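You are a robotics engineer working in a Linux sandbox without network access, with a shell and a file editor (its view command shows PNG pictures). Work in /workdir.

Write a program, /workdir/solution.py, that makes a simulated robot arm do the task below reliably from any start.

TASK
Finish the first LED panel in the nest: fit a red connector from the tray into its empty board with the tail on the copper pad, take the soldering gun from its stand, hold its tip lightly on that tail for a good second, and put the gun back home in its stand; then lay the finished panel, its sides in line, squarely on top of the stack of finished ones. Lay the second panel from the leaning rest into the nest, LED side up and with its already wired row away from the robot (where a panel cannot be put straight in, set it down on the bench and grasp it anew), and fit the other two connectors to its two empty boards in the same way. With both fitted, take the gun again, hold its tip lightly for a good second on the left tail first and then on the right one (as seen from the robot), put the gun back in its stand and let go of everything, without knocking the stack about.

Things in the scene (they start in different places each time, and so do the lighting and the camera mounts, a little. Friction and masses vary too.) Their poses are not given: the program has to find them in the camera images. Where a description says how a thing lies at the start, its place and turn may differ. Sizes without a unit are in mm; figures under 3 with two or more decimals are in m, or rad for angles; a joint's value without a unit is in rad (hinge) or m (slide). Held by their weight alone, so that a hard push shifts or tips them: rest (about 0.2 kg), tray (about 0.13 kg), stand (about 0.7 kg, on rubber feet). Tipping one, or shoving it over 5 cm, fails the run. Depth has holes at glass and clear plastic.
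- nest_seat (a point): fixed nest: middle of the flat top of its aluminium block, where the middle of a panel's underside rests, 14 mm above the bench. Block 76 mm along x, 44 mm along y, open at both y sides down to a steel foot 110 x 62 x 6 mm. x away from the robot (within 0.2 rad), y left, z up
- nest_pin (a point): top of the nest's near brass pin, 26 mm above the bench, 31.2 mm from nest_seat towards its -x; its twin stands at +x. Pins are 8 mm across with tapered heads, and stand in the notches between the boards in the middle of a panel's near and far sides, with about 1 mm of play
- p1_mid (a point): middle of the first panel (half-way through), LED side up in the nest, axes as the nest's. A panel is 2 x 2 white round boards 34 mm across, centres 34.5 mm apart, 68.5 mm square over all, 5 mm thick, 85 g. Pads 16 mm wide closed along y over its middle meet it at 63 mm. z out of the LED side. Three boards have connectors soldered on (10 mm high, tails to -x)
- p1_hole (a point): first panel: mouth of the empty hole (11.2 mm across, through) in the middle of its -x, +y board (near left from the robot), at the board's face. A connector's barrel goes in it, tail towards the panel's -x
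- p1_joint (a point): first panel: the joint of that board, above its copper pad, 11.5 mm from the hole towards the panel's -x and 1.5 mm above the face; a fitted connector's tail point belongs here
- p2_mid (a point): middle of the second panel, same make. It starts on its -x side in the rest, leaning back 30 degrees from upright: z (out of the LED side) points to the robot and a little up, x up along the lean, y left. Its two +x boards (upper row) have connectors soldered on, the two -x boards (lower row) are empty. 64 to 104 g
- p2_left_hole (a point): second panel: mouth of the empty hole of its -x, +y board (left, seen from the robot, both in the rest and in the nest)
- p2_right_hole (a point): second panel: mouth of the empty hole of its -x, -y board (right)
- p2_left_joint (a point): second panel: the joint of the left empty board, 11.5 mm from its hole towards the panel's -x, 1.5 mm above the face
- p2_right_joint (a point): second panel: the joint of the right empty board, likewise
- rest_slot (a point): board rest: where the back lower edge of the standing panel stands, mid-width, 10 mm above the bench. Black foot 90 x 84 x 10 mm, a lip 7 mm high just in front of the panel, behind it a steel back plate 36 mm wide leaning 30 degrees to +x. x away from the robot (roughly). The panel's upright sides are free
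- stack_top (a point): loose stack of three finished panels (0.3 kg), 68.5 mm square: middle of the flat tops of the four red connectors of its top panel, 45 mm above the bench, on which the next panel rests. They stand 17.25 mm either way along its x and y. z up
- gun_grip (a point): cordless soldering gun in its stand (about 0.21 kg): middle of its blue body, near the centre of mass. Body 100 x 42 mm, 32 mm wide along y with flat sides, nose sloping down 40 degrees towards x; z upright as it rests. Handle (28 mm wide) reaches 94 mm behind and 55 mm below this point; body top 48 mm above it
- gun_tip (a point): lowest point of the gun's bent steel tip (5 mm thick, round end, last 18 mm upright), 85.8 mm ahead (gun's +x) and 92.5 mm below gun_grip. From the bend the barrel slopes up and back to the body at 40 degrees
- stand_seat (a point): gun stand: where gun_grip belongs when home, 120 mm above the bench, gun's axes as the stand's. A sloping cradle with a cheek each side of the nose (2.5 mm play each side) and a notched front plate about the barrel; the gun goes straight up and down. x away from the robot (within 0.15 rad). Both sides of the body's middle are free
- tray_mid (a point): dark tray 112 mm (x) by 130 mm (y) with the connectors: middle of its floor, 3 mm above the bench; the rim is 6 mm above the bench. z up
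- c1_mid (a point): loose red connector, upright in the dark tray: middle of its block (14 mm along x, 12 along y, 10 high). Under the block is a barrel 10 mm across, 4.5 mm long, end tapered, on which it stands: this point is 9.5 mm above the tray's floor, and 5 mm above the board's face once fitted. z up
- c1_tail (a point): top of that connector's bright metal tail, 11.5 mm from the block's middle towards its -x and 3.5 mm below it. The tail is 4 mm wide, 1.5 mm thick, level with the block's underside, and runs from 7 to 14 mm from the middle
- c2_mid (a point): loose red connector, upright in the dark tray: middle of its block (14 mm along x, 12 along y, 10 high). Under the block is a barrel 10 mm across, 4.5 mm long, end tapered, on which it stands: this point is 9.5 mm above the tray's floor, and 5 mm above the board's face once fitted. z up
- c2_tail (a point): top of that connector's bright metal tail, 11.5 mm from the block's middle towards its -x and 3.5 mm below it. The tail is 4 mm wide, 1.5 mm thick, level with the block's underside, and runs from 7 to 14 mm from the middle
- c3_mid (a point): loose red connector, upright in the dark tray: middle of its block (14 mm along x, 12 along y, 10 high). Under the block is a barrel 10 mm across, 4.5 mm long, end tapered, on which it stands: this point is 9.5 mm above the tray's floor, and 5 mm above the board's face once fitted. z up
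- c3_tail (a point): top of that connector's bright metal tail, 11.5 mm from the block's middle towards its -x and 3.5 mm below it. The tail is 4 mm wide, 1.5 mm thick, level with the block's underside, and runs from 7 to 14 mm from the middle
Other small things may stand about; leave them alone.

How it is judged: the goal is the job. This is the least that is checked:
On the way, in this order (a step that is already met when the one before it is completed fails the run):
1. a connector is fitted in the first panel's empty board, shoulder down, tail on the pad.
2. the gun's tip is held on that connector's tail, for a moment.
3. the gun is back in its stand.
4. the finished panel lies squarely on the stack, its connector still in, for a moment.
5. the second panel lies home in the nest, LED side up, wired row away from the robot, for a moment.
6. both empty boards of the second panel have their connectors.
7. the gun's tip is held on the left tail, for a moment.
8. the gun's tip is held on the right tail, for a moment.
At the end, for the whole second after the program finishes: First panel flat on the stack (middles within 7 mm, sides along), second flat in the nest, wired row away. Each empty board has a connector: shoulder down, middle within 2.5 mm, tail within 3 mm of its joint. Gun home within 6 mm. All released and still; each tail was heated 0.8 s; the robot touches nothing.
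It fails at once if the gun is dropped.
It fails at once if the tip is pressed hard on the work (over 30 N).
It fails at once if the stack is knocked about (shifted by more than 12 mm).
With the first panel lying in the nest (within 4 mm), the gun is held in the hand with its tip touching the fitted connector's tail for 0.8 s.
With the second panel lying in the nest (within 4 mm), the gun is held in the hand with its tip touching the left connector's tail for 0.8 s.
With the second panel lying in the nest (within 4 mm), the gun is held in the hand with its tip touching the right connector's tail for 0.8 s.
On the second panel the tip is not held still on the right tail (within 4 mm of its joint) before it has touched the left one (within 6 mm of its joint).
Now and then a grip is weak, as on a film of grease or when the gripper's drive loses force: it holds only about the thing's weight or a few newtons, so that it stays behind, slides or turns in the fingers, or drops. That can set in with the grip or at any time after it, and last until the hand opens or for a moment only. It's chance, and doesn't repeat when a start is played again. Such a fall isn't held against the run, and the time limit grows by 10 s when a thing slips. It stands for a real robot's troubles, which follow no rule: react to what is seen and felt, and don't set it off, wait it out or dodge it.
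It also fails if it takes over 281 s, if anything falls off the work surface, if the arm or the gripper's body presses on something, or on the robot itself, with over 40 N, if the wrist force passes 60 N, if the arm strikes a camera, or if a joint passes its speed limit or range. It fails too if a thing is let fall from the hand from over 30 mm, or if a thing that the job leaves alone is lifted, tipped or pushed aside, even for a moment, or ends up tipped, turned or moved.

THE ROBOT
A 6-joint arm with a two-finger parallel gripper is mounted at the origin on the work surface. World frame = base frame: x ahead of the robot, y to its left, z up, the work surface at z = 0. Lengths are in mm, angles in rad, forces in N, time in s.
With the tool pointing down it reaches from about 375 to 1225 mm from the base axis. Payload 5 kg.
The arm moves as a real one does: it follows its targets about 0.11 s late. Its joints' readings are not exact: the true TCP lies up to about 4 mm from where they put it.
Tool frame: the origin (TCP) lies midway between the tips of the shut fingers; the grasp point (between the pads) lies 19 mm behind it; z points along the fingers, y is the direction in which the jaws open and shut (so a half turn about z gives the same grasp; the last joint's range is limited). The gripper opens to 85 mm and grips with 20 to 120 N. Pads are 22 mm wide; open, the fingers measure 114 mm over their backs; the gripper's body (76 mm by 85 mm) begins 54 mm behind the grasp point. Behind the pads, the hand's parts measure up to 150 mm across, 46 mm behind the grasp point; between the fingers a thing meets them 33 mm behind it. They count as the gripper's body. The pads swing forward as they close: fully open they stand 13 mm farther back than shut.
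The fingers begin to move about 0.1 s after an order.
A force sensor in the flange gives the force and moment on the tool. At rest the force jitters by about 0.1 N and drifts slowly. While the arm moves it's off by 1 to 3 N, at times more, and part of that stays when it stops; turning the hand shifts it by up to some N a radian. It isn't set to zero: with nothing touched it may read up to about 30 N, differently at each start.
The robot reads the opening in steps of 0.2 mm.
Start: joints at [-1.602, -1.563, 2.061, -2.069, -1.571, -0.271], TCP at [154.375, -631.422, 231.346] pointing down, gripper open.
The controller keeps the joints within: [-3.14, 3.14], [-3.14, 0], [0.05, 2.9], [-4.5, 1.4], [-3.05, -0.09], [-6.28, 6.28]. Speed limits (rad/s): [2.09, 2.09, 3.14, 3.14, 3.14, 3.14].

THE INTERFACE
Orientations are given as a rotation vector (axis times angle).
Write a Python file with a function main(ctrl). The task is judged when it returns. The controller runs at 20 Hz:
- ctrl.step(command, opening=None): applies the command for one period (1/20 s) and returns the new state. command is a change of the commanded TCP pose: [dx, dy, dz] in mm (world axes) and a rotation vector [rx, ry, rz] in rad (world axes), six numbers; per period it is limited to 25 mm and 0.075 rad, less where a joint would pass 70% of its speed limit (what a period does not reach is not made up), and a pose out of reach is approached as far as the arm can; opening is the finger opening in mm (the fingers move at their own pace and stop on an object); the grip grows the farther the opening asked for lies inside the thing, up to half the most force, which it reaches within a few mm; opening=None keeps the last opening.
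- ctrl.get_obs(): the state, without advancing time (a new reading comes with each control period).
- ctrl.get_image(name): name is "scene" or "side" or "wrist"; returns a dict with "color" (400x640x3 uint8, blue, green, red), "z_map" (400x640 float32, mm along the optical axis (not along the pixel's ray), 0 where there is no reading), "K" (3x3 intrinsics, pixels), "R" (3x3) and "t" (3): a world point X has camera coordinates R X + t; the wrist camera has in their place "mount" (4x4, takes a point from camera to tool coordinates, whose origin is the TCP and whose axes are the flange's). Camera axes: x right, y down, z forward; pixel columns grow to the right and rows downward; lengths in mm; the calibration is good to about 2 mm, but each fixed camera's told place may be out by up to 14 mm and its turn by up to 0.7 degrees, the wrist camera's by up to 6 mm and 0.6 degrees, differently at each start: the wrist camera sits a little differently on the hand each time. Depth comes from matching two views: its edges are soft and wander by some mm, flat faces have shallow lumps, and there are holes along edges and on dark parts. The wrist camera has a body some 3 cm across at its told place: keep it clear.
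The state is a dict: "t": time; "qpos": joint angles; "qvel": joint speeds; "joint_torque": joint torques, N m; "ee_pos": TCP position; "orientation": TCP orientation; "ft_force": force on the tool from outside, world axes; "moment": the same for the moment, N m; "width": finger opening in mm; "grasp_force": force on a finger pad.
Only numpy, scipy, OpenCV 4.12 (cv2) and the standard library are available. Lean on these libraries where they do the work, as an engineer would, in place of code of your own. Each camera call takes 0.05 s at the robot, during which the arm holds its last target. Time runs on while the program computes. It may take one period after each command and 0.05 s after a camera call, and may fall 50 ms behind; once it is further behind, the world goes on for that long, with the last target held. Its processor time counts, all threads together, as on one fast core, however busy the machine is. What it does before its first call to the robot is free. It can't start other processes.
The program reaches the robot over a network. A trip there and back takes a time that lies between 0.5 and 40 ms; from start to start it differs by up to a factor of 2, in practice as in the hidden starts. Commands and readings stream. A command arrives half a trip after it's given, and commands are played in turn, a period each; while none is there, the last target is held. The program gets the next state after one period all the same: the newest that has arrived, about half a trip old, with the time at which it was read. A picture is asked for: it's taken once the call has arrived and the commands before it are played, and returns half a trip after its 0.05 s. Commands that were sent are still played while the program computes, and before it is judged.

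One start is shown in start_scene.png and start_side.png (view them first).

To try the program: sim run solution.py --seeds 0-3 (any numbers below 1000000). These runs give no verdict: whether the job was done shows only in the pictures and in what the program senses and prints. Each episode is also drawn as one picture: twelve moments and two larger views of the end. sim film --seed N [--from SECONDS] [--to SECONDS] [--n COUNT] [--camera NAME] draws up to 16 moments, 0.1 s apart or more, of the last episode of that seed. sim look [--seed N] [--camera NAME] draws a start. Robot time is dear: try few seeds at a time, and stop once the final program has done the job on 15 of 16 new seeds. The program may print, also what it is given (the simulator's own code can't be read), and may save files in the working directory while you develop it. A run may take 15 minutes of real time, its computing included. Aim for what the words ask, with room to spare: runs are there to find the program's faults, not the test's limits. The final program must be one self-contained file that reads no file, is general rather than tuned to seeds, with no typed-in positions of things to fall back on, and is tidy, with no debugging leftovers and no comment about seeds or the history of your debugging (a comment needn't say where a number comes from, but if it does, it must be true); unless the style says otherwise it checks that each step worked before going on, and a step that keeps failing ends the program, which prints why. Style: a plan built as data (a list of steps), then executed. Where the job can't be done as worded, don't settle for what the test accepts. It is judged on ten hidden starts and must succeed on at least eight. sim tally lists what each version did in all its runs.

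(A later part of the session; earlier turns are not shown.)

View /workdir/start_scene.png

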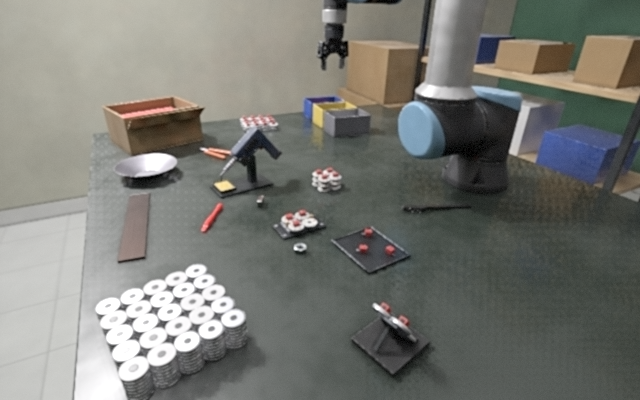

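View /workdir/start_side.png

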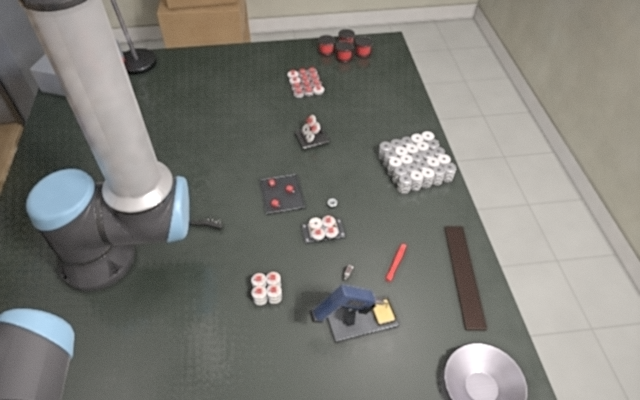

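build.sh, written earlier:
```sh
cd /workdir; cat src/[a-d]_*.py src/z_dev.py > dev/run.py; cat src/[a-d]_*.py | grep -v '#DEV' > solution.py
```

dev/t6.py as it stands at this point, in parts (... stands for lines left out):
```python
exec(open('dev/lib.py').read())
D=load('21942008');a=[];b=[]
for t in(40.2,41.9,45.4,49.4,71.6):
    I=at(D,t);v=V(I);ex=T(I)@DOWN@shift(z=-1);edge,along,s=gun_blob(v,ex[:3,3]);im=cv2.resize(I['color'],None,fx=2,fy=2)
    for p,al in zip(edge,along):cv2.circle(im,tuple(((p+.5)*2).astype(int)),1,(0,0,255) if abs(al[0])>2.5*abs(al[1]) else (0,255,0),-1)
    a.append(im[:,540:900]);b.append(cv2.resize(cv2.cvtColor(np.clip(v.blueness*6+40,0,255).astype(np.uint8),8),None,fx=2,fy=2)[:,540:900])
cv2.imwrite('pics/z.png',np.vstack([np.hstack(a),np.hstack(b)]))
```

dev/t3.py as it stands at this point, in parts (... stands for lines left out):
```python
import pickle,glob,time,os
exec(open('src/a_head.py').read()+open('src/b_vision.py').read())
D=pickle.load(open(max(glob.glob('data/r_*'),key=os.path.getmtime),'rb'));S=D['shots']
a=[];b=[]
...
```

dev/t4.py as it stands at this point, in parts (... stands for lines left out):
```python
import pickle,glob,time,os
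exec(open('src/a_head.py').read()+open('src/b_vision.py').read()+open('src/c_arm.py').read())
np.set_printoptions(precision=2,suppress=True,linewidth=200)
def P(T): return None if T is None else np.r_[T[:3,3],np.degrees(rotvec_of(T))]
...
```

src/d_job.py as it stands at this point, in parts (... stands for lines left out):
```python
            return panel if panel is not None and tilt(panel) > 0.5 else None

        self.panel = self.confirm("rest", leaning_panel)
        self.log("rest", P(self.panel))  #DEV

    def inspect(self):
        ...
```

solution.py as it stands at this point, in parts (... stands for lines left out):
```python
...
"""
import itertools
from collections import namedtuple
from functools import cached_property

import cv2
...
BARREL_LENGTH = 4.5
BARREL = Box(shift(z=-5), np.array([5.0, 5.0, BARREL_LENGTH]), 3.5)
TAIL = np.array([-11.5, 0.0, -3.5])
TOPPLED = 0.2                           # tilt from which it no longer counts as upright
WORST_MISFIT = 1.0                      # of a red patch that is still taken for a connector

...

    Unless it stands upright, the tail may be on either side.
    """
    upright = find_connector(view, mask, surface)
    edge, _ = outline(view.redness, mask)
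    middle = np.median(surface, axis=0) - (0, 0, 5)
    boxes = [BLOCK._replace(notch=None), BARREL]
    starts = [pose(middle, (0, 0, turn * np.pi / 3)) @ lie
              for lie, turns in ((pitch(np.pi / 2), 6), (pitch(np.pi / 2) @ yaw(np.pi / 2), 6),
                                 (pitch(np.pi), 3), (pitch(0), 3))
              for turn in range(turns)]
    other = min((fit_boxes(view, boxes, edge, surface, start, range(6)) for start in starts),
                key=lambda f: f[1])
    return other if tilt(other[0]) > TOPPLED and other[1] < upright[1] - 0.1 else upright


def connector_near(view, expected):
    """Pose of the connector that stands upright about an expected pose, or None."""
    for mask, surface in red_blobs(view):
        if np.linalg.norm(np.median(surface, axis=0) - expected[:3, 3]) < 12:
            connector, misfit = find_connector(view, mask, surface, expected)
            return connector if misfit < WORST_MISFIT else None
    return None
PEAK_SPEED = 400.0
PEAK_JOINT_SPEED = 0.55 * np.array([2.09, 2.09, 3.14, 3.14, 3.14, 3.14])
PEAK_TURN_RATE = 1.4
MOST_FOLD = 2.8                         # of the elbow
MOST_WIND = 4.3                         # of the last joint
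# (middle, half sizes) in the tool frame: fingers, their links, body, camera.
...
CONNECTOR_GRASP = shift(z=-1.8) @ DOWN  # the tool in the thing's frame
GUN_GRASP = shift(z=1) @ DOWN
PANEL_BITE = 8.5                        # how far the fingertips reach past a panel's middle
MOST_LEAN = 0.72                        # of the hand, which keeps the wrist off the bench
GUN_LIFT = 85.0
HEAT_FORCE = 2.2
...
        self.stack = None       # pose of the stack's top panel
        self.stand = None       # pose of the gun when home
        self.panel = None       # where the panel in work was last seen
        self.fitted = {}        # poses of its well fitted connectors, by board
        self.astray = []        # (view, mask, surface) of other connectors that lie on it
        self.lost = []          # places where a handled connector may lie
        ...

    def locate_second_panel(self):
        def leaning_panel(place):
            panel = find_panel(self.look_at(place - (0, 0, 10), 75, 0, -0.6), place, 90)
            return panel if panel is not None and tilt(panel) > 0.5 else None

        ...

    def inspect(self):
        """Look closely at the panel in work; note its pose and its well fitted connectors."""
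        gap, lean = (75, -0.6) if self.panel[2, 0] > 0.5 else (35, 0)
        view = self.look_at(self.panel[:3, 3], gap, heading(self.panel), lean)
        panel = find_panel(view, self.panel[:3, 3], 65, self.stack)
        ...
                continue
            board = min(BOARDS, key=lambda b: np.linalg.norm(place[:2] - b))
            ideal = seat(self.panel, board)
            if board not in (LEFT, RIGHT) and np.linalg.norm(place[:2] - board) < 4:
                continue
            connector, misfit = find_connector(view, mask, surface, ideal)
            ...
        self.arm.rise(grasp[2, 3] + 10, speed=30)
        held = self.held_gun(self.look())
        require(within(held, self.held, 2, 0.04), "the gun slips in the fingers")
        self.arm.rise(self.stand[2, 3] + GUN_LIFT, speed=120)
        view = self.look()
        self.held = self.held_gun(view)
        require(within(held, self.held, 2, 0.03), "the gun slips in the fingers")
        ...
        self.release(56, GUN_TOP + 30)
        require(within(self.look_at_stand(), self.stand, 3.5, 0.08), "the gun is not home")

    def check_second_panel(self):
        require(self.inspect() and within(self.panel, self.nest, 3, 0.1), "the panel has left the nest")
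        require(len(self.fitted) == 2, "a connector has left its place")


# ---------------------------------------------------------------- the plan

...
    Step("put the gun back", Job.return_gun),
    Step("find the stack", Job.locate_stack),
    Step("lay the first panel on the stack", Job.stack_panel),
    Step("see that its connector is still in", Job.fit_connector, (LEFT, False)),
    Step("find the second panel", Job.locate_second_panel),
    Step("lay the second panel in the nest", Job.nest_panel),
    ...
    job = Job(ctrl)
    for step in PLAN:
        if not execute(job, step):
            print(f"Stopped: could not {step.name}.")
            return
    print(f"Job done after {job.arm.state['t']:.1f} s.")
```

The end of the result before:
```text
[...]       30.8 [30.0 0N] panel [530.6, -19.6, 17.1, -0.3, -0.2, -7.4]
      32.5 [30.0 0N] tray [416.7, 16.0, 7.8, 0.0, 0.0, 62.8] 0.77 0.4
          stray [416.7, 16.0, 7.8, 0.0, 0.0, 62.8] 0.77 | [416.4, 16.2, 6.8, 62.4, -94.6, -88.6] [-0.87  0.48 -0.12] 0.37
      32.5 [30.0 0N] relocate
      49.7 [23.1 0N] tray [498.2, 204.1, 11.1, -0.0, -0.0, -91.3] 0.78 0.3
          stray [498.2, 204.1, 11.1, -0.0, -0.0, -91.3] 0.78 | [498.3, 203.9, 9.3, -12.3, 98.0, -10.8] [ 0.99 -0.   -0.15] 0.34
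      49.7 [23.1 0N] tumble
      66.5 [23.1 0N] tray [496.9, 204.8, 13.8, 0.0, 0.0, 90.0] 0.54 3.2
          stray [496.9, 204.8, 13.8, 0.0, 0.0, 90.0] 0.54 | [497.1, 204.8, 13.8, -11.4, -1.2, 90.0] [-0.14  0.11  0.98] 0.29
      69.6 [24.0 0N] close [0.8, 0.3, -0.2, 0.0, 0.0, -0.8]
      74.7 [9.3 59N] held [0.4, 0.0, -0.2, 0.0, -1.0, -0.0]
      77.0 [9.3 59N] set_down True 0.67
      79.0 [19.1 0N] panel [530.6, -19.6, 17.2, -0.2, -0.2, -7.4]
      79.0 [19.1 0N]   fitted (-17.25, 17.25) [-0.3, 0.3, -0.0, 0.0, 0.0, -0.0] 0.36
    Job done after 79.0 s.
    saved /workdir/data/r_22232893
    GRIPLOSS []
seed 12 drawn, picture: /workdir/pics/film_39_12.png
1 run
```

```bash
cd /workdir; cat > dev/t15.py <<'E'
exec(open('dev/lib.py').read())
ims=[]
for f,ts,p in(('22191111',(78.6,80.4),[520,149,13]),('22268756',(18.8,98.4,112,128.1,138.8,151,167,233.6),[512,150,13]),('22232893',(18.8,66.5),[497,204,13])):
  D=load(f)
  for t in ts:
    I=at(D,t);v=V(I)
    for b in red_blobs(v):
        if np.linalg.norm(np.median(b[1],0)-p)<20:
            c,e=find_connector(v,*b);x,y=(v.project(c[:3,3])-30).astype(int);ims.append(cv2.resize(I['color'][y:y+60,x:x+60],(240,240),interpolation=2))
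            L=apply(inv(c),v.points(b[0]));r=np.hypot(*L[:,:2].T);k=(abs(L[:,0])<5.8)&(abs(L[:,1])<4.8)&(r>5.5)
            print(t,round(np.median(L[r<3,2])-np.median(L[k,2]),2), v.sample(v.redness,apply(c,[(1,0,5)]))/np.percentile(v.redness[b[0]],80))
cv2.imwrite('pics/z.png',np.vstack([np.hstack(ims[:6]),np.hstack(ims[6:])]))
E
python3 dev/t15.py
```

View /workdir/pics/z.png

```text
78.6 4.3 [1.02]
80.4 6.77 [1.07]
18.8 0.51 [0.69]
98.4 0.91 [0.72]
112 0.92 [0.71]
128.1 4.19 [1.02]
138.8 5.56 [1.01]
151 5.31 [1.01]
167 4.63 [1.01]
233.6 0.32 [0.72]
18.8 0.21 [0.8]
66.5 0.67 [0.82]
```

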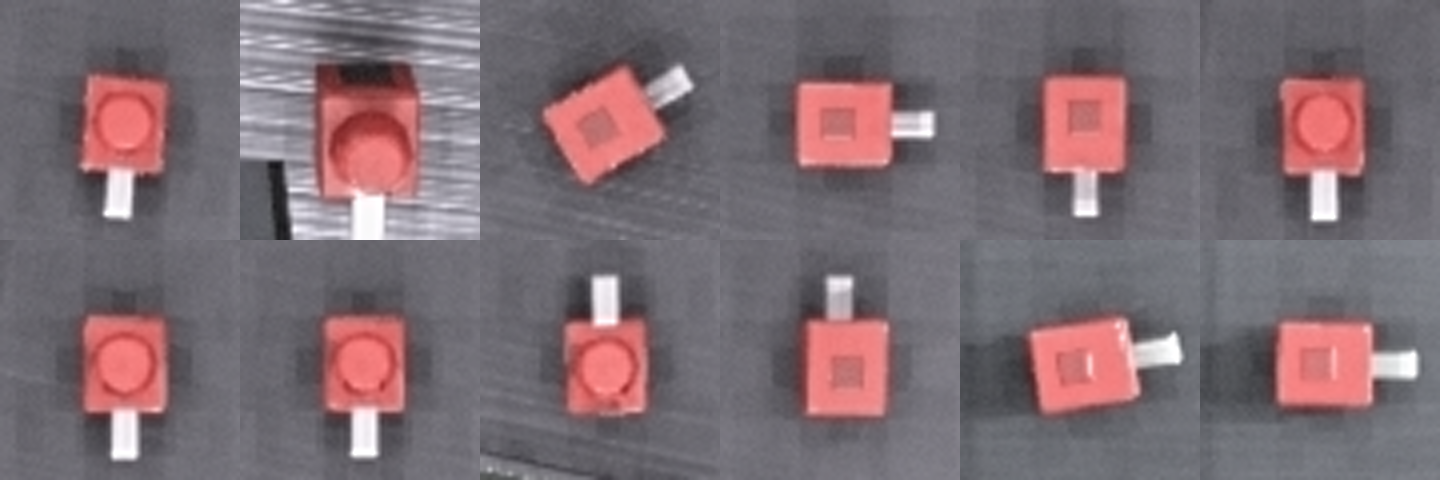

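```bash
cd /workdir; python3 - <<'E'
exec(open('dev/ed.py').read())
sub('src/a_head.py',("TOPPLED = 0.2 ","TOPPLED = 0.3 "))
sub('src/c_arm.py',("MOST_FOLD = 2.8  ","MOST_FOLD = 2.83 "))
sub('src/b_vision.py',
(("    upright = find_connector(view, mask, surface)","def connector_near"),'''    upright = find_connector(view, mask, surface)
    # On its head it has the same outline, but its middle stands well above its corners.
    x, y, z = np.abs(apply(inv(upright[0] @ shift(z=-20)), view.points(mask))).T
    middle, corners = z[np.hypot(x, y) < 3], z[(np.hypot(x, y) > 5.5) & (x < 5.8) & (y < 4.8)]
    domed = min(len(middle), len(corners)) > 0 and np.median(middle) - np.median(corners) > 2.5

    edge, _ = outline(view.redness, mask)
    lies = (pitch(np.pi / 2), pitch(np.pi / 2) @ yaw(np.pi / 2), pitch(np.pi if domed else 0))
    starts = [pose(np.median(surface, axis=0) - (0, 0, 5), (0, 0, sixths * np.pi / 3)) @ lie
              for lie in lies for sixths in range(6)]
    fits = [fit_boxes(view, [BLOCK._replace(notch=None), BARREL], edge, surface, start, range(6))
            for start in starts]
    other = min((f for f in fits if domed or f[0][2, 2] > -0.8), key=lambda f: f[1])
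    print("      stray", P(upright[0]), round(upright[1], 2), "|", P(other[0]), np.round(other[0][:3, 2], 2), round(other[1], 2))  #DEV
    return other if tilt(other[0]) > TOPPLED and other[1] < upright[1] - 0.1 else upright


'''))
sub('src/d_job.py',("MOST_LEAN = 0.72                        # of the hand, which keeps the wrist off the bench","MOST_LEAN = 0.65                        # of the hand, to keep the wrist from the robot's base"),
("75, 0, -0.6)","65, 0, -0.5)"),("(75, -0.6)","(60, -0.5)"),
("        self.fitted = {}        # poses","        self.boards = (LEFT,)   # its boards that need a connector\n        self.fitted = {}        # poses"),
('''        self.log("rest"''','''        self.boards = (LEFT, RIGHT)\n        self.log("rest"'''),
("if board not in (LEFT, RIGHT) and np.linalg.norm(place[:2] - board) < 4","if board not in self.boards and np.linalg.norm(place[:2] - board) < 7"),
("see that its connector is still in","keep its connector in"),
('''        self.arm.rise(self.stand[2, 3] + GUN_LIFT, speed=120)
''','''        require(self.arm.state["grasp_force"] > 40, "the grip on the gun is weak")
        self.arm.rise(self.stand[2, 3] + GUN_LIFT, speed=120)
'''),
(("    def check_second_panel","\n\n# ------"),'''    def check_second_panel(self):
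        for board in self.boards:
            self.fit_connector(board, from_tray=False)
        require(within(self.panel, self.nest, 3, 0.1), "the panel has left the nest")
'''),
('''            print(f"Stopped: could not {step.name}.")
''','''            print(f"Stopped: could not {step.name}.")
            with suppress(StepFailed):
                job.empty_hand()
'''))
sub('src/a_head.py',("from functools","from contextlib import suppress\nfrom functools"))
E
sh build.sh; sed -i 's/c,e=find_connector(v,\*b);/c,e=find_connector(v,*b);find_stray_connector(v,*b);/' dev/t15.py; python3 dev/t15.py | grep stray | sed 's/.*\] \(0\.[0-9]*\) |.*\] \[/\1 [/'; awk 'length>100{print FILENAME": "FNR": "$0}' solution.py; wc solution.py; sed -n '/-- the job/,$p' solution.py
```

```text
0.42 [-0.02  0.09 -1.  ] 0.25
0.68 [-0.3  -0.01 -0.95] 0.58
0.32 [0.01 0.03 1.  ] 0.31
0.56 [-0.14 -0.02  0.99] 0.39
0.5 [-0.02  0.    1.  ] 0.49
0.46 [-0.   -0.11 -0.99] 0.25
0.51 [-0.09  0.1  -0.99] 0.27
0.52 [-0.09 -0.1  -0.99] 0.28
0.5 [ 0.02 -0.08 -1.  ] 0.32
0.39 [ 0.13 -0.    0.99] 0.25
0.39 [-0.11  0.01  0.99] 0.25
0.54 [-0.14  0.11  0.98] 0.29
solution.py: 214:                 misfit = np.linalg.norm([np.percentile(group[:, 2], 80) - height, *(shape - spreads)])
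solution.py: 586:     nose = edge[(np.abs(along[:, 0]) > 2.5 * np.abs(along[:, 1])) & (edge[:, 1] < edge[:, 1].min() + 8)]
solution.py: 760:         for value in np.linspace(start, opening, int(abs(opening - start) / speed / PERIOD) + 2)[1:]:
solution.py: 923:         self.stand = self.confirm("gun", lambda place: find_gun(self.look_at(place + (45, 0, 0), 70), place))
solution.py: 1054:                 self.shift_connector(frame @ across, spot @ shift(z=-3 if top[2] < 0.8 else 0) @ across)
solution.py: 1065:             closer = require(connector_near(self.look(), connector), "the connector is not seen again")
solution.py: 1109:             self.take_connector(connector if tilt(connector) < TOPPLED else self.stand_up(connector))
solution.py: 1121:             panel = find_panel(self.look_at(place + (0, 0, 60 * abs(lean)), gap, 0, lean), place, 170, self.stack)
solution.py: 1141:         self.arm.grip(PANEL_WIDTH, 5 if too_low > 4 else 8)     # the very tips splay if squeezed hard
solution.py: 1148:             self.travel(shift(z=22) @ goal @ inv(self.held), 20 * (self.arm.target @ self.held)[2, 0] - 3, speed=200)
solution.py: 1175:         self.move_panel(max(goals, key=lambda g: min(gun_clearance(g @ shift(z=-15) @ DOWN, self.stand), 8)))
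solution.py: 1254:         home = levelled(self.stand) @ shift(-0.7, 0, 0.6)   # a little up the cradle, off its front plate
 1327  7393 61111 solution.py
# ---------------------------------------------------------------- the job

# (gap, turn, lean, aside) of the hand, see Job.viewpoint.
CALIBRATION_VIEWS = ((110, -1.5, 0, -70), (45, -1.5, 0, 60), (50, 0, 0.5, 0), (45, 1.5, 0, 50),
                     (45, 1.5, 0, -50), (45, 0, -0.3, 0), (35, 0, 0, 0))
STANDING_IN_TRAY = 12.5                 # a connector's middle above the bench
CONNECTOR_GRASP = shift(z=-1.8) @ DOWN  # the tool in the thing's frame
GUN_GRASP = shift(z=1) @ DOWN
PANEL_BITE = 8.5                        # how far the fingertips reach past a panel's middle
MOST_LEAN = 0.65                        # of the hand, to keep the wrist from the robot's base
GUN_LIFT = 85.0
HEAT_FORCE = 2.2
HEAT_TIME = 1.4


def require(found, complaint):
    """Pass on a result; fail the step if it is None or False."""
    if found is None or not np.any(found):
        raise StepFailed(complaint)
    return found


def within(a, b, distance, angle):
    return bool(np.all(np.less(difference(a, b), (distance, angle))))


def seat(panel, board):
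    """Pose of a connector that is fitted in one of a panel's boards."""
    return panel @ shift(*board, FACE + BLOCK.half[2])


class Job:
    """The skills that the plan is made of, and what they have learnt about the scene."""

    def __init__(self, ctrl):
        self.ctrl = ctrl
        self.arm = Arm(ctrl)
        self.mount = np.asarray(ctrl.get_image("wrist")["mount"], float)
        self.depth_scale = 1.0
        self.places = {}        # rough places by name, the best candidate first
        self.nest = None        # pose of a panel that lies home in the nest
        self.stack = None       # pose of the stack's top panel
        self.stand = None       # pose of the gun when home
        self.panel = None       # where the panel in work was last seen
        self.boards = (LEFT,)   # its boards that need a connector
        self.fitted = {}        # poses of its well fitted connectors, by board
        self.astray = []        # (view, mask, surface) of other connectors that lie on it
        self.lost = []          # places where a handled connector may lie
        self.spare = None       # middle of the first connector taken: a free spot in the tray
        self.sidestep = 0.0     # shifts all viewpoints, so that a new try sees things anew
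        self.held = None        # pose in the tool frame of what the hand holds
        self.put_back = None    # the way to be rid of that
        self.tip = None         # the held gun's tip in the tool frame

    @property
    def bench(self):
        """Height of the bench as the arm's readings have it."""
        return self.nest[2, 3] - FACE - NEST_HEIGHT

    # Getting about and looking

    def travel(self, goal, hang=0.0, **options):
        """Go up, across and down to a pose, over what is in the way; a load hangs `hang` lower."""
        require(self.stand is None or gun_clearance(goal, self.stand) > 0, "the gun is in the way")
        start = self.arm.target
        turn = rotvec_of(inv(start) @ goal)
        way = [pose(s * (goal[:3, 3] - start[:3, 3])) @ start @ pose(rotvec=s * turn)
               for s in np.linspace(0, 1, 12)]
        height = max(start[2, 3], goal[2, 3])
        if np.linalg.norm(goal[:2, 3] - start[:2, 3]) > 40:
            for name, radius, top in (("stack", 110, 60), ("rest", 120, 75), ("nest", 110, 29)):
                if any(np.linalg.norm(p[:2, 3] - self.places[name][0][:2]) < radius for p in way):
                    height = max(height, top + hang + 12)
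        while self.stand is not None and any(gun_clearance(at_height(p, height), self.stand) < 12
                                             for p in way):
            height += 10
        self.arm.rise(height, **options)
        self.arm.move(at_height(goal, height), **options)
        if height > goal[2, 3]:
            self.arm.move(goal, **options)

    def look(self):
        self.arm.settle()
        return View(self.ctrl.get_image("wrist"), self.arm.tool @ self.mount, self.depth_scale)

    def viewpoint(self, point, gap, turn=0.0, lean=0.0, aside=0.0):
        """Tool pose that has a point `gap` beyond the TCP and in the camera's full view."""
        x, y, z = self.mount[:3, 3]
        return (pose(point) @ yaw(turn) @ pitch(lean) @ DOWN
                @ shift(0.2 * (gap - z) - x, aside + self.sidestep - y, -gap))

    def look_at(self, point, gap, turn=0.0, lean=0.0, aside=0.0):
        """Picture of a point; the hand turns away or keeps higher if the gun is in its way."""
        for extra, angle in itertools.product(range(0, 200, 25), (turn, 0, -1.4, 1.4)):
            goal = self.viewpoint(point, gap + extra, angle, lean, aside)
            if self.stand is None or gun_clearance(goal, self.stand) > 15:
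                break
        if not within(self.arm.target, goal, 10, 0.25):
            self.travel(goal)
        return self.look()

    def confirm(self, name, find):
        """Try a thing's candidate places until `find` sees it there; return what it found."""
        for _ in range(len(self.places[name])):
            found = find(self.places[name][0])
            if found is not None:
                return found
            self.places[name].append(self.places[name].pop(0))
        raise StepFailed(f"nothing right is seen where the {name} seemed to be")

    def set_down(self, goal, clear, beyond=1.2):
        """Lower the load until the tool is at `goal`; if it catches, try a little aside."""
        for x, y in ((0, 0), (0.8, 0), (-0.8, 0), (0, 0.8), (0, -0.8)):
            self.arm.move(shift(x, y, clear) @ goal, 60, 8)
            touched = self.arm.touch_down(goal[2, 3], beyond)
            if not touched or self.arm.target[2, 3] < goal[2, 3] + 1.8:
                return True
        return False

    def release(self, opening, back):
        """Open the fingers and draw them back along their length."""
        self.arm.set_opening(opening, 40)
        self.held = self.put_back = None
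        self.arm.move(self.arm.target @ shift(z=-back), 150)

    def empty_hand(self):
        """After a failure: put back what is in the hand."""
        if self.put_back and self.arm.holding:
            self.put_back()
        self.held = self.put_back = None

    # Finding the things

    def survey(self):
        image = self.ctrl.get_image("side")
        to_camera = pose(image["t"])
        to_camera[:3, :3] = image["R"]
        self.places = survey(View(image, inv(to_camera)))
        missing = [name for name, places in self.places.items() if not places]
        require(not missing, "not seen: " + ", ".join(missing))

    def locate_gun(self):
        self.stand = self.confirm("gun", lambda place: find_gun(self.look_at(place + (45, 0, 0), 70), place))

    def calibrate(self):
        def nested_panel(place):
            panel = find_panel(self.look_at(place, *CALIBRATION_VIEWS[0]), place, 80)
            in_nest = panel is not None and abs(panel[2, 3] - NEST_HEIGHT - FACE) < 12
            return panel if in_nest else None

        place = self.confirm("nest", nested_panel)[:3, 3]
        sightings = []
        for index, station in enumerate(CALIBRATION_VIEWS):
            view = self.look_at(place, *station) if index else self.look()
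            match = match_leds(view, place, 65)
            if match is not None and np.linalg.norm(match[0][:3, 3] - place) < 25:
                sightings.append((self.arm.tool, view, match))
        require(len(sightings) >= len(CALIBRATION_VIEWS) - 1, "the LEDs show in too few views")
        self.mount, scale = calibrate(self.mount, sightings)
        self.depth_scale *= scale
        self.nest = self.panel = levelled(require(find_panel(self.look(), place), "panel not seen"))

    def locate_stack(self):
        def top_panel(place):
            return find_panel(self.look_at(place, 80), place, 80, self.panel)

        self.stack = levelled(self.confirm("stack", top_panel))

    def locate_second_panel(self):
        def leaning_panel(place):
            panel = find_panel(self.look_at(place - (0, 0, 10), 65, 0, -0.5), place, 90)
            return panel if panel is not None and tilt(panel) > 0.5 else None

        self.panel = self.confirm("rest", leaning_panel)
        self.boards = (LEFT, RIGHT)

    def inspect(self):
        """Look closely at the panel in work; note its pose and its well fitted connectors."""
        gap, lean = (60, -0.5) if self.panel[2, 0] > 0.5 else (35, 0)
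        view = self.look_at(self.panel[:3, 3], gap, heading(self.panel), lean)
        panel = find_panel(view, self.panel[:3, 3], 65, self.stack)
        self.fitted, self.astray = {}, []
        if panel is None:
            return False
        self.panel = levelled(panel) if tilt(panel) < 0.03 else panel
        for mask, surface in red_blobs(view):
            place = apply(inv(self.panel), np.median(surface, axis=0))
            if np.abs(place[:2]).max() > 40 or not 0 < place[2] < 30:
                continue
            board = min(BOARDS, key=lambda b: np.linalg.norm(place[:2] - b))
            ideal = seat(self.panel, board)
            if board not in self.boards and np.linalg.norm(place[:2] - board) < 7:
                continue
            connector, misfit = find_connector(view, mask, surface, ideal)
            if within(connector, ideal, 1.6, 0.13):
                self.fitted[board] = connector
            else:
                self.astray.append((view, mask, surface))
        return True

    # Connectors

    def loose_connector(self, place, radius=90, handled=False):
        """Of the connectors on the tray, the bench or the bare nest, the nearest to a place."""
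        view = self.look_at(place, 85, lean=-0.2)
        patches = [(np.median(surface, axis=0), mask, surface) for mask, surface in red_blobs(view)]
        for middle, mask, surface in sorted(patches, key=lambda p: np.linalg.norm(p[0] - place)):
            on_panel = any(np.abs(apply(inv(panel), middle)[:2]).max() < 34
                           for panel in (self.panel, self.stack) if panel is not None)
            if on_panel or middle[2] > self.bench + 35 or np.linalg.norm(middle - place) > radius:
                continue
            connector, misfit = find_connector(view, mask, surface)
            odd = misfit > 0.6 or abs(connector[2, 3] - self.bench - STANDING_IN_TRAY) > 1.8
            if handled or (odd and self.spare is not None):
                connector, misfit = find_stray_connector(view, mask, surface)
            if misfit < WORST_MISFIT:
                return connector
        return None

    def choose_connector(self, from_tray):
        """One that lies wrongly on the panel, else one that was lost, else one from the tray."""
        if self.astray and self.spare is not None:
            connector, misfit = find_stray_connector(*self.astray[0])
            require(misfit < WORST_MISFIT, "something red on the panel cannot be made out")
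            return connector
        while self.lost:
            connector = self.loose_connector(self.lost[-1], 120, handled=True)
            if connector is not None:
                return connector
            self.lost.pop()
        require(from_tray, "the connector that was fitted is not seen anywhere")
        return self.confirm("tray", self.loose_connector)

    def shift_connector(self, grasp, drop):
        """Pinch a connector with the tool at `grasp`, and let it go with the tool at `drop`."""
        self.arm.tick(opening=23)
        self.travel(shift(z=25) @ grasp, 8)
        self.arm.move(shift(z=4) @ grasp, 60, 8)
        if self.arm.touch_down(grasp[2, 3], 0):
            self.arm.tick(shift(z=1) @ self.arm.target)
        self.arm.grip(14, 6)
        self.arm.rise(grasp[2, 3] + 35, speed=100)
        self.travel(shift(z=35) @ drop, 8)
        self.require_connector_held()
        self.lost.append(self.spare)
        self.arm.move(shift(z=5) @ drop, 60, 8)
        self.arm.touch_down(drop[2, 3], 2)
        self.arm.tick(shift(z=0.3) @ self.arm.target)
        self.release(23, 30)

    def stand_up(self, connector):
        """Bring a toppled connector to the tray's free spot and stand it on its barrel.

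        Pinched from 45 degrees, a half turn of the hand swaps its far side with its upper side.
        """
        spot = pose(self.spare)
        floor = self.spare[2] - BLOCK.half[2] - BARREL_LENGTH
        slanted = pitch(np.pi / 4) @ DOWN @ shift(z=-1.2)
        for _ in range(5):
            top = connector[:3, 2]
            if top[2] > 0.8:        # only leaning
                frame = connector if connector[0, 0] > 0 else connector @ yaw(np.pi)
            elif top[2] > -0.8:     # on a side: its top is to point away from the robot
                frame = pose(connector[:3, 3], (0, 0, np.arctan2(top[1], top[0])))
            else:                   # on its head
                frame = pose(connector[:3, 3], (0, 0, np.arctan(np.tan(heading(connector)))))
            if top[2] < 0.8 and within(frame, spot, 12, 0.5):
                grasp = frame @ slanted @ shift(-3.2) @ yaw(np.pi)
                grasp = shift(z=floor + 1.5 - lowest_fingertip(grasp, 12)) @ grasp
                self.shift_connector(grasp, spot @ slanted @ shift(3.2))
            else:
                # One that lies on a side is pinched between top and barrel, clear of its tail.
                across = yaw(np.pi / 2 if abs(top[2]) < 0.8 else 0) @ CONNECTOR_GRASP
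                self.shift_connector(frame @ across, spot @ shift(z=-3 if top[2] < 0.8 else 0) @ across)
            connector = require(self.loose_connector(self.spare, 25, handled=True),
                                "the connector rolled away")
            if tilt(connector) < TOPPLED:
                return connector
        raise StepFailed("the connector does not stand up")

    def take_connector(self, connector):
        self.arm.tick(opening=24)
        for _ in range(3):
            self.travel(shift(z=25) @ connector @ CONNECTOR_GRASP)
            closer = require(connector_near(self.look(), connector), "the connector is not seen again")
            if within(closer, connector, 3, 0.3):
                break
            connector = closer
        else:
            raise StepFailed("the views of the connector disagree")
        if self.spare is None:
            self.spare = closer[:3, 3]
        self.arm.move(closer @ CONNECTOR_GRASP, 60, 8)
        self.held = inv(CONNECTOR_GRASP)
        self.put_back = lambda: self.place_connector(closer, insist=False)
        self.arm.grip(2 * BLOCK.half[1])
        self.arm.rise(closer[2, 3] + 20, speed=100)
        self.require_connector_held()

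    def require_connector_held(self):
        if not self.arm.holding:
            self.lost.append(np.r_[self.arm.last_grip[:2, 3], 10])
            raise StepFailed("the connector has slipped out of the fingers")

    def place_connector(self, goal, insist=True):
        """Carry the held connector to a pose, allowing for how it now sits between the pads."""
        self.travel(shift(z=20) @ goal @ inv(self.held), 8, speed=250)
        view = self.look()
        self.require_connector_held()
        expected = self.arm.tool @ self.held
        seen = find_held_connector(view, expected)
        askew = seen is not None and not within(seen, expected, 12, 0.4)
        require(not (askew and insist), "the connector sits askew in the fingers")
        slipped = seen is not None and not askew and not within(seen, expected, 1.6, 0.14)
        tool = goal @ inv(seen if slipped else expected) @ self.arm.tool
        floor = goal[2, 3] - BLOCK.half[2] + 1.5
        tool = shift(z=max(0, floor - lowest_fingertip(tool, 12))) @ tool
        landed = self.set_down(tool, BARREL_LENGTH + 2)
        require(landed or not insist, "the connector does not go into the hole")
        self.arm.tick(shift(z=0.3) @ self.arm.target)
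        self.release(19, 22)
        self.lost.append(goal[:3, 3])

    def fit_connector(self, board, from_tray=True):
        """Make sure that a board of the panel in work has a well fitted connector."""
        require(self.inspect(), "the panel is not seen")
        if board not in self.fitted:
            connector = self.choose_connector(from_tray)
            self.take_connector(connector if tilt(connector) < TOPPLED else self.stand_up(connector))
            self.place_connector(seat(self.panel, board))
            self.inspect()
        require(board in self.fitted, "the connector does not sit right in its board")
        self.lost.clear()

    # Panels

    def find_panel_again(self):
        """Look for a lost panel about the place where the fingers last felt it."""
        place = np.r_[self.arm.last_grip[:2, 3], 30]
        for gap, lean in ((155, 0), (155, -0.5)):
            panel = find_panel(self.look_at(place + (0, 0, 60 * abs(lean)), gap, 0, lean), place, 170, self.stack)
            if panel is not None:
                self.panel = panel
                self.lost.append(panel[:3, 3])      # its loose connector may have jumped out
                return self.inspect()
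        return False

    def take_panel(self):
        """Grip the panel across its sides, as square on as the bench allows."""
        slope = np.arcsin(self.panel[2, 0])
        lean = np.sign(slope) * max(0, abs(slope) - MOST_LEAN)
        grasp = self.panel @ pitch(lean) @ DOWN @ shift(z=setback(PANEL_WIDTH) + PANEL_BITE)
        too_low = max(0, self.bench + 1.6 - lowest_fingertip(grasp, PANEL_WIDTH))
        grasp = grasp @ shift(z=too_low / grasp[2, 2])
        self.arm.tick(opening=78)
        self.travel(grasp @ shift(z=-35))
        self.arm.move(grasp, 60, 8)
        self.held = inv(grasp) @ self.panel
        source = self.panel
        self.put_back = lambda: self.place_panel(source)
        self.arm.grip(PANEL_WIDTH, 5 if too_low > 4 else 8)     # the very tips splay if squeezed hard
        self.arm.rise(grasp[2, 3] + 22, speed=50)

    def place_panel(self, goal):
        """Carry the held panel to a pose, allowing for how it now sits between the pads."""
        for _ in range(3):
            require(self.arm.holding, "the panel is no longer in the hand")
            self.travel(shift(z=22) @ goal @ inv(self.held), 20 * (self.arm.target @ self.held)[2, 0] - 3, speed=200)
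            view = self.look()
            expected = self.arm.tool @ self.held
            seen = find_panel(view, expected[:3, 3], 50, self.stack)
            require(self.arm.holding, "the panel is no longer in the hand")
            if seen is None or not within(seen, expected, 20, 1.0):
                break
            self.held = inv(self.arm.tool) @ seen
            if within(seen, expected, 3, 0.06):
                break
        self.set_down(goal @ inv(self.held), 14 if goal is self.nest else 4, 2)
        self.panel = goal
        self.release(76, 32)

    def move_panel(self, goal):
        require(self.inspect() or self.find_panel_again(), "the panel is not seen LED side up")
        if not within(self.panel, goal, 2.5, 0.06):
            self.take_panel()
            self.place_panel(goal)
            require(self.inspect(), "the panel is not seen where it was laid")
        require(within(self.panel, goal, 2.5, 0.06), "the panel does not lie where it belongs")

    def stack_panel(self):
        # The stack's own direction is taken unless the hand would then come close to the gun.
        top = self.stack @ shift(z=2 * FACE + 2 * BLOCK.half[2])
        goals = [top @ yaw(quarters * np.pi / 2) for quarters in (0, 1, -1, 2)]
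        goals = [goal for goal in goals if abs(heading(goal)) < 2]
        self.move_panel(max(goals, key=lambda g: min(gun_clearance(g @ shift(z=-15) @ DOWN, self.stand), 8)))

    def nest_panel(self):
        self.move_panel(self.nest)

    # The gun

    def held_gun(self, view):
        """The gun's pose in the tool frame, as it now shows."""
        require(self.arm.holding, "the gun is no longer in the hand")
        seen = find_held_gun(view, self.arm.tool @ self.held)
        return self.held if seen is None else inv(self.arm.tool) @ seen

    def look_at_stand(self):
        self.arm.tick(opening=56)
        above = levelled(self.stand) @ shift(0, self.sidestep / 3, GUN_TOP + 32) @ DOWN
        if not within(self.arm.target, above, 8, 0.1):
            self.travel(above)
        gun = require(find_gun(self.look(), self.stand[:3, 3]), "the gun is not seen in its stand")
        return gun

    def locate_stand(self):
        self.stand = self.look_at_stand()

    def take_gun(self):
        gun = self.look_at_stand()
        grasp = (levelled(gun) if tilt(gun) < 0.06 else gun) @ GUN_GRASP
        self.arm.move(grasp @ shift(z=-GUN_TOP))
        self.arm.move(grasp, 80, 8)
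        self.held, self.put_back = inv(GUN_GRASP), self.return_gun
        self.arm.grip(2 * GUN_BODY.half[1])
        self.arm.rise(grasp[2, 3] + 10, speed=30)
        held = self.held_gun(self.look())
        require(within(held, self.held, 2, 0.04), "the gun slips in the fingers")
        require(self.arm.state["grasp_force"] > 40, "the grip on the gun is weak")
        self.arm.rise(self.stand[2, 3] + GUN_LIFT, speed=120)
        view = self.look()
        self.held = self.held_gun(view)
        require(within(held, self.held, 2, 0.03), "the gun slips in the fingers")
        tip = apply(self.arm.tool @ self.held, GUN_TIP)
        pixel = find_tip(view, self.arm.tool @ self.held)
        if pixel is not None:
            tip = view.unproject(pixel, view.depth_of(tip))
        self.tip = apply(inv(self.arm.tool), tip)

    def require_steady_tip(self, view):
        moved = apply(self.held_gun(view), GUN_TIP) - apply(self.held, GUN_TIP)
        require(np.abs(moved).max() < 2, "the gun has slipped in the fingers")

    def heat_tail(self, board):
        if self.held is None:
            self.fit_connector(board, from_tray=False)
            self.take_gun()
        connector = self.fitted[board]
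        joint = np.r_[apply(connector, TAIL)[:2], apply(seat(self.panel, board), TAIL)[2]]
        # The handle hangs as low as the stack's top, so it is swung away from it.
        swing = 0.2 * np.sign(apply(inv(self.panel), self.places["stack"][0])[1])
        goal = pose(joint) @ yaw(heading(self.panel) + swing) @ DOWN @ pose(-self.tip)
        self.travel(goal @ shift(-4, 0, -16), speed=220)
        view = self.look()
        self.require_steady_tip(view)
        # Seen from here, beside the tip, the connector's place is free of the arm's errors.
        seen = connector_near(view, connector)
        if seen is not None and difference(seen, connector)[0] < 2.5:
            goal = shift(*(seen - connector)[:2, 3]) @ goal
        self.arm.move(shift(z=4) @ goal, 40, 6)
        free = self.arm.steady_force()
        touched = self.arm.touch_down(goal[2, 3], 2.5, HEAT_FORCE / 2)
        heated = (touched and -0.8 < self.arm.target[2, 3] - goal[2, 3] < 2.5
                  and self.arm.press(HEAT_FORCE, HEAT_TIME, free))
        self.arm.rise(goal[2, 3] + 16, speed=60)
        require(heated, "the tip did not rest on the tail")
        self.require_steady_tip(self.look())

    def return_gun(self):
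        if self.held is None:
            if within(self.look_at_stand(), self.stand, 3.5, 0.08):
                return
            self.take_gun()
        home = levelled(self.stand) @ shift(-0.7, 0, 0.6)   # a little up the cradle, off its front plate
        if np.linalg.norm((self.arm.tool @ self.held - home)[:2, 3]) > 15:
            self.arm.rise(home[2, 3] + GUN_LIFT + 10, speed=120)
            self.held = self.held_gun(self.look())
            self.arm.move(shift(z=GUN_LIFT + 10) @ home @ inv(self.held), 220)
        # Come down in stages, each time allowing for how the gun now sits between the pads.
        for height in (45, 8):
            self.held = self.held_gun(self.look())
            above = (self.arm.tool @ self.held - home)[2, 3]
            if above > height:
                self.arm.move(shift(z=height) @ home @ inv(self.held), 80, 8)
        self.set_down(home @ inv(self.held), min(above, 6), 2.5)
        self.release(56, GUN_TOP + 30)
        require(within(self.look_at_stand(), self.stand, 3.5, 0.08), "the gun is not home")

    def check_second_panel(self):
        for board in self.boards:
            self.fit_connector(board, from_tray=False)
        require(within(self.panel, self.nest, 3, 0.1), "the panel has left the nest")


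# ---------------------------------------------------------------- the plan

Step = namedtuple("Step", "name skill arguments", defaults=((),))
SIDESTEPS = (0, 0, -35, 35, 0)          # one for each try of a step

PLAN = [
    Step("survey the bench", Job.survey),
    Step("find the gun", Job.locate_gun),
    Step("calibrate the wrist camera on the first panel", Job.calibrate),
    Step("fit the first panel's connector", Job.fit_connector, (LEFT,)),
    Step("note the gun's home", Job.locate_stand),
    Step("take the gun", Job.take_gun),
    Step("heat the first panel's tail", Job.heat_tail, (LEFT,)),
    Step("put the gun back", Job.return_gun),
    Step("find the stack", Job.locate_stack),
    Step("lay the first panel on the stack", Job.stack_panel),
    Step("keep its connector in", Job.fit_connector, (LEFT, False)),
    Step("find the second panel", Job.locate_second_panel),
    Step("lay the second panel in the nest", Job.nest_panel),
    Step("fit the left connector", Job.fit_connector, (LEFT,)),
    Step("fit the right connector", Job.fit_connector, (RIGHT,)),
    Step("take the gun again", Job.take_gun),
    Step("heat the left tail", Job.heat_tail, (LEFT,)),
    Step("heat the right tail", Job.heat_tail, (RIGHT,)),
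    Step("put the gun back again", Job.return_gun),
    Step("check the second panel", Job.check_second_panel),
]


def execute(job, step):
    """Carry out a step, starting afresh with an empty hand after each failure."""
    for attempt, sidestep in enumerate(SIDESTEPS, 1):
        job.sidestep = sidestep
        try:
            if attempt > 1:
                job.empty_hand()
            step.skill(job, *step.arguments)
            return True
        except StepFailed as reason:
            print(f"{job.arm.state['t']:.1f} s: {step.name}, try {attempt}: {reason}")
    return False


def main(ctrl):
    cv2.setNumThreads(1)
    job = Job(ctrl)
    for step in PLAN:
        if not execute(job, step):
            print(f"Stopped: could not {step.name}.")
            with suppress(StepFailed):
                job.empty_hand()
            return
    print(f"Job done after {job.arm.state['t']:.1f} s.")
```

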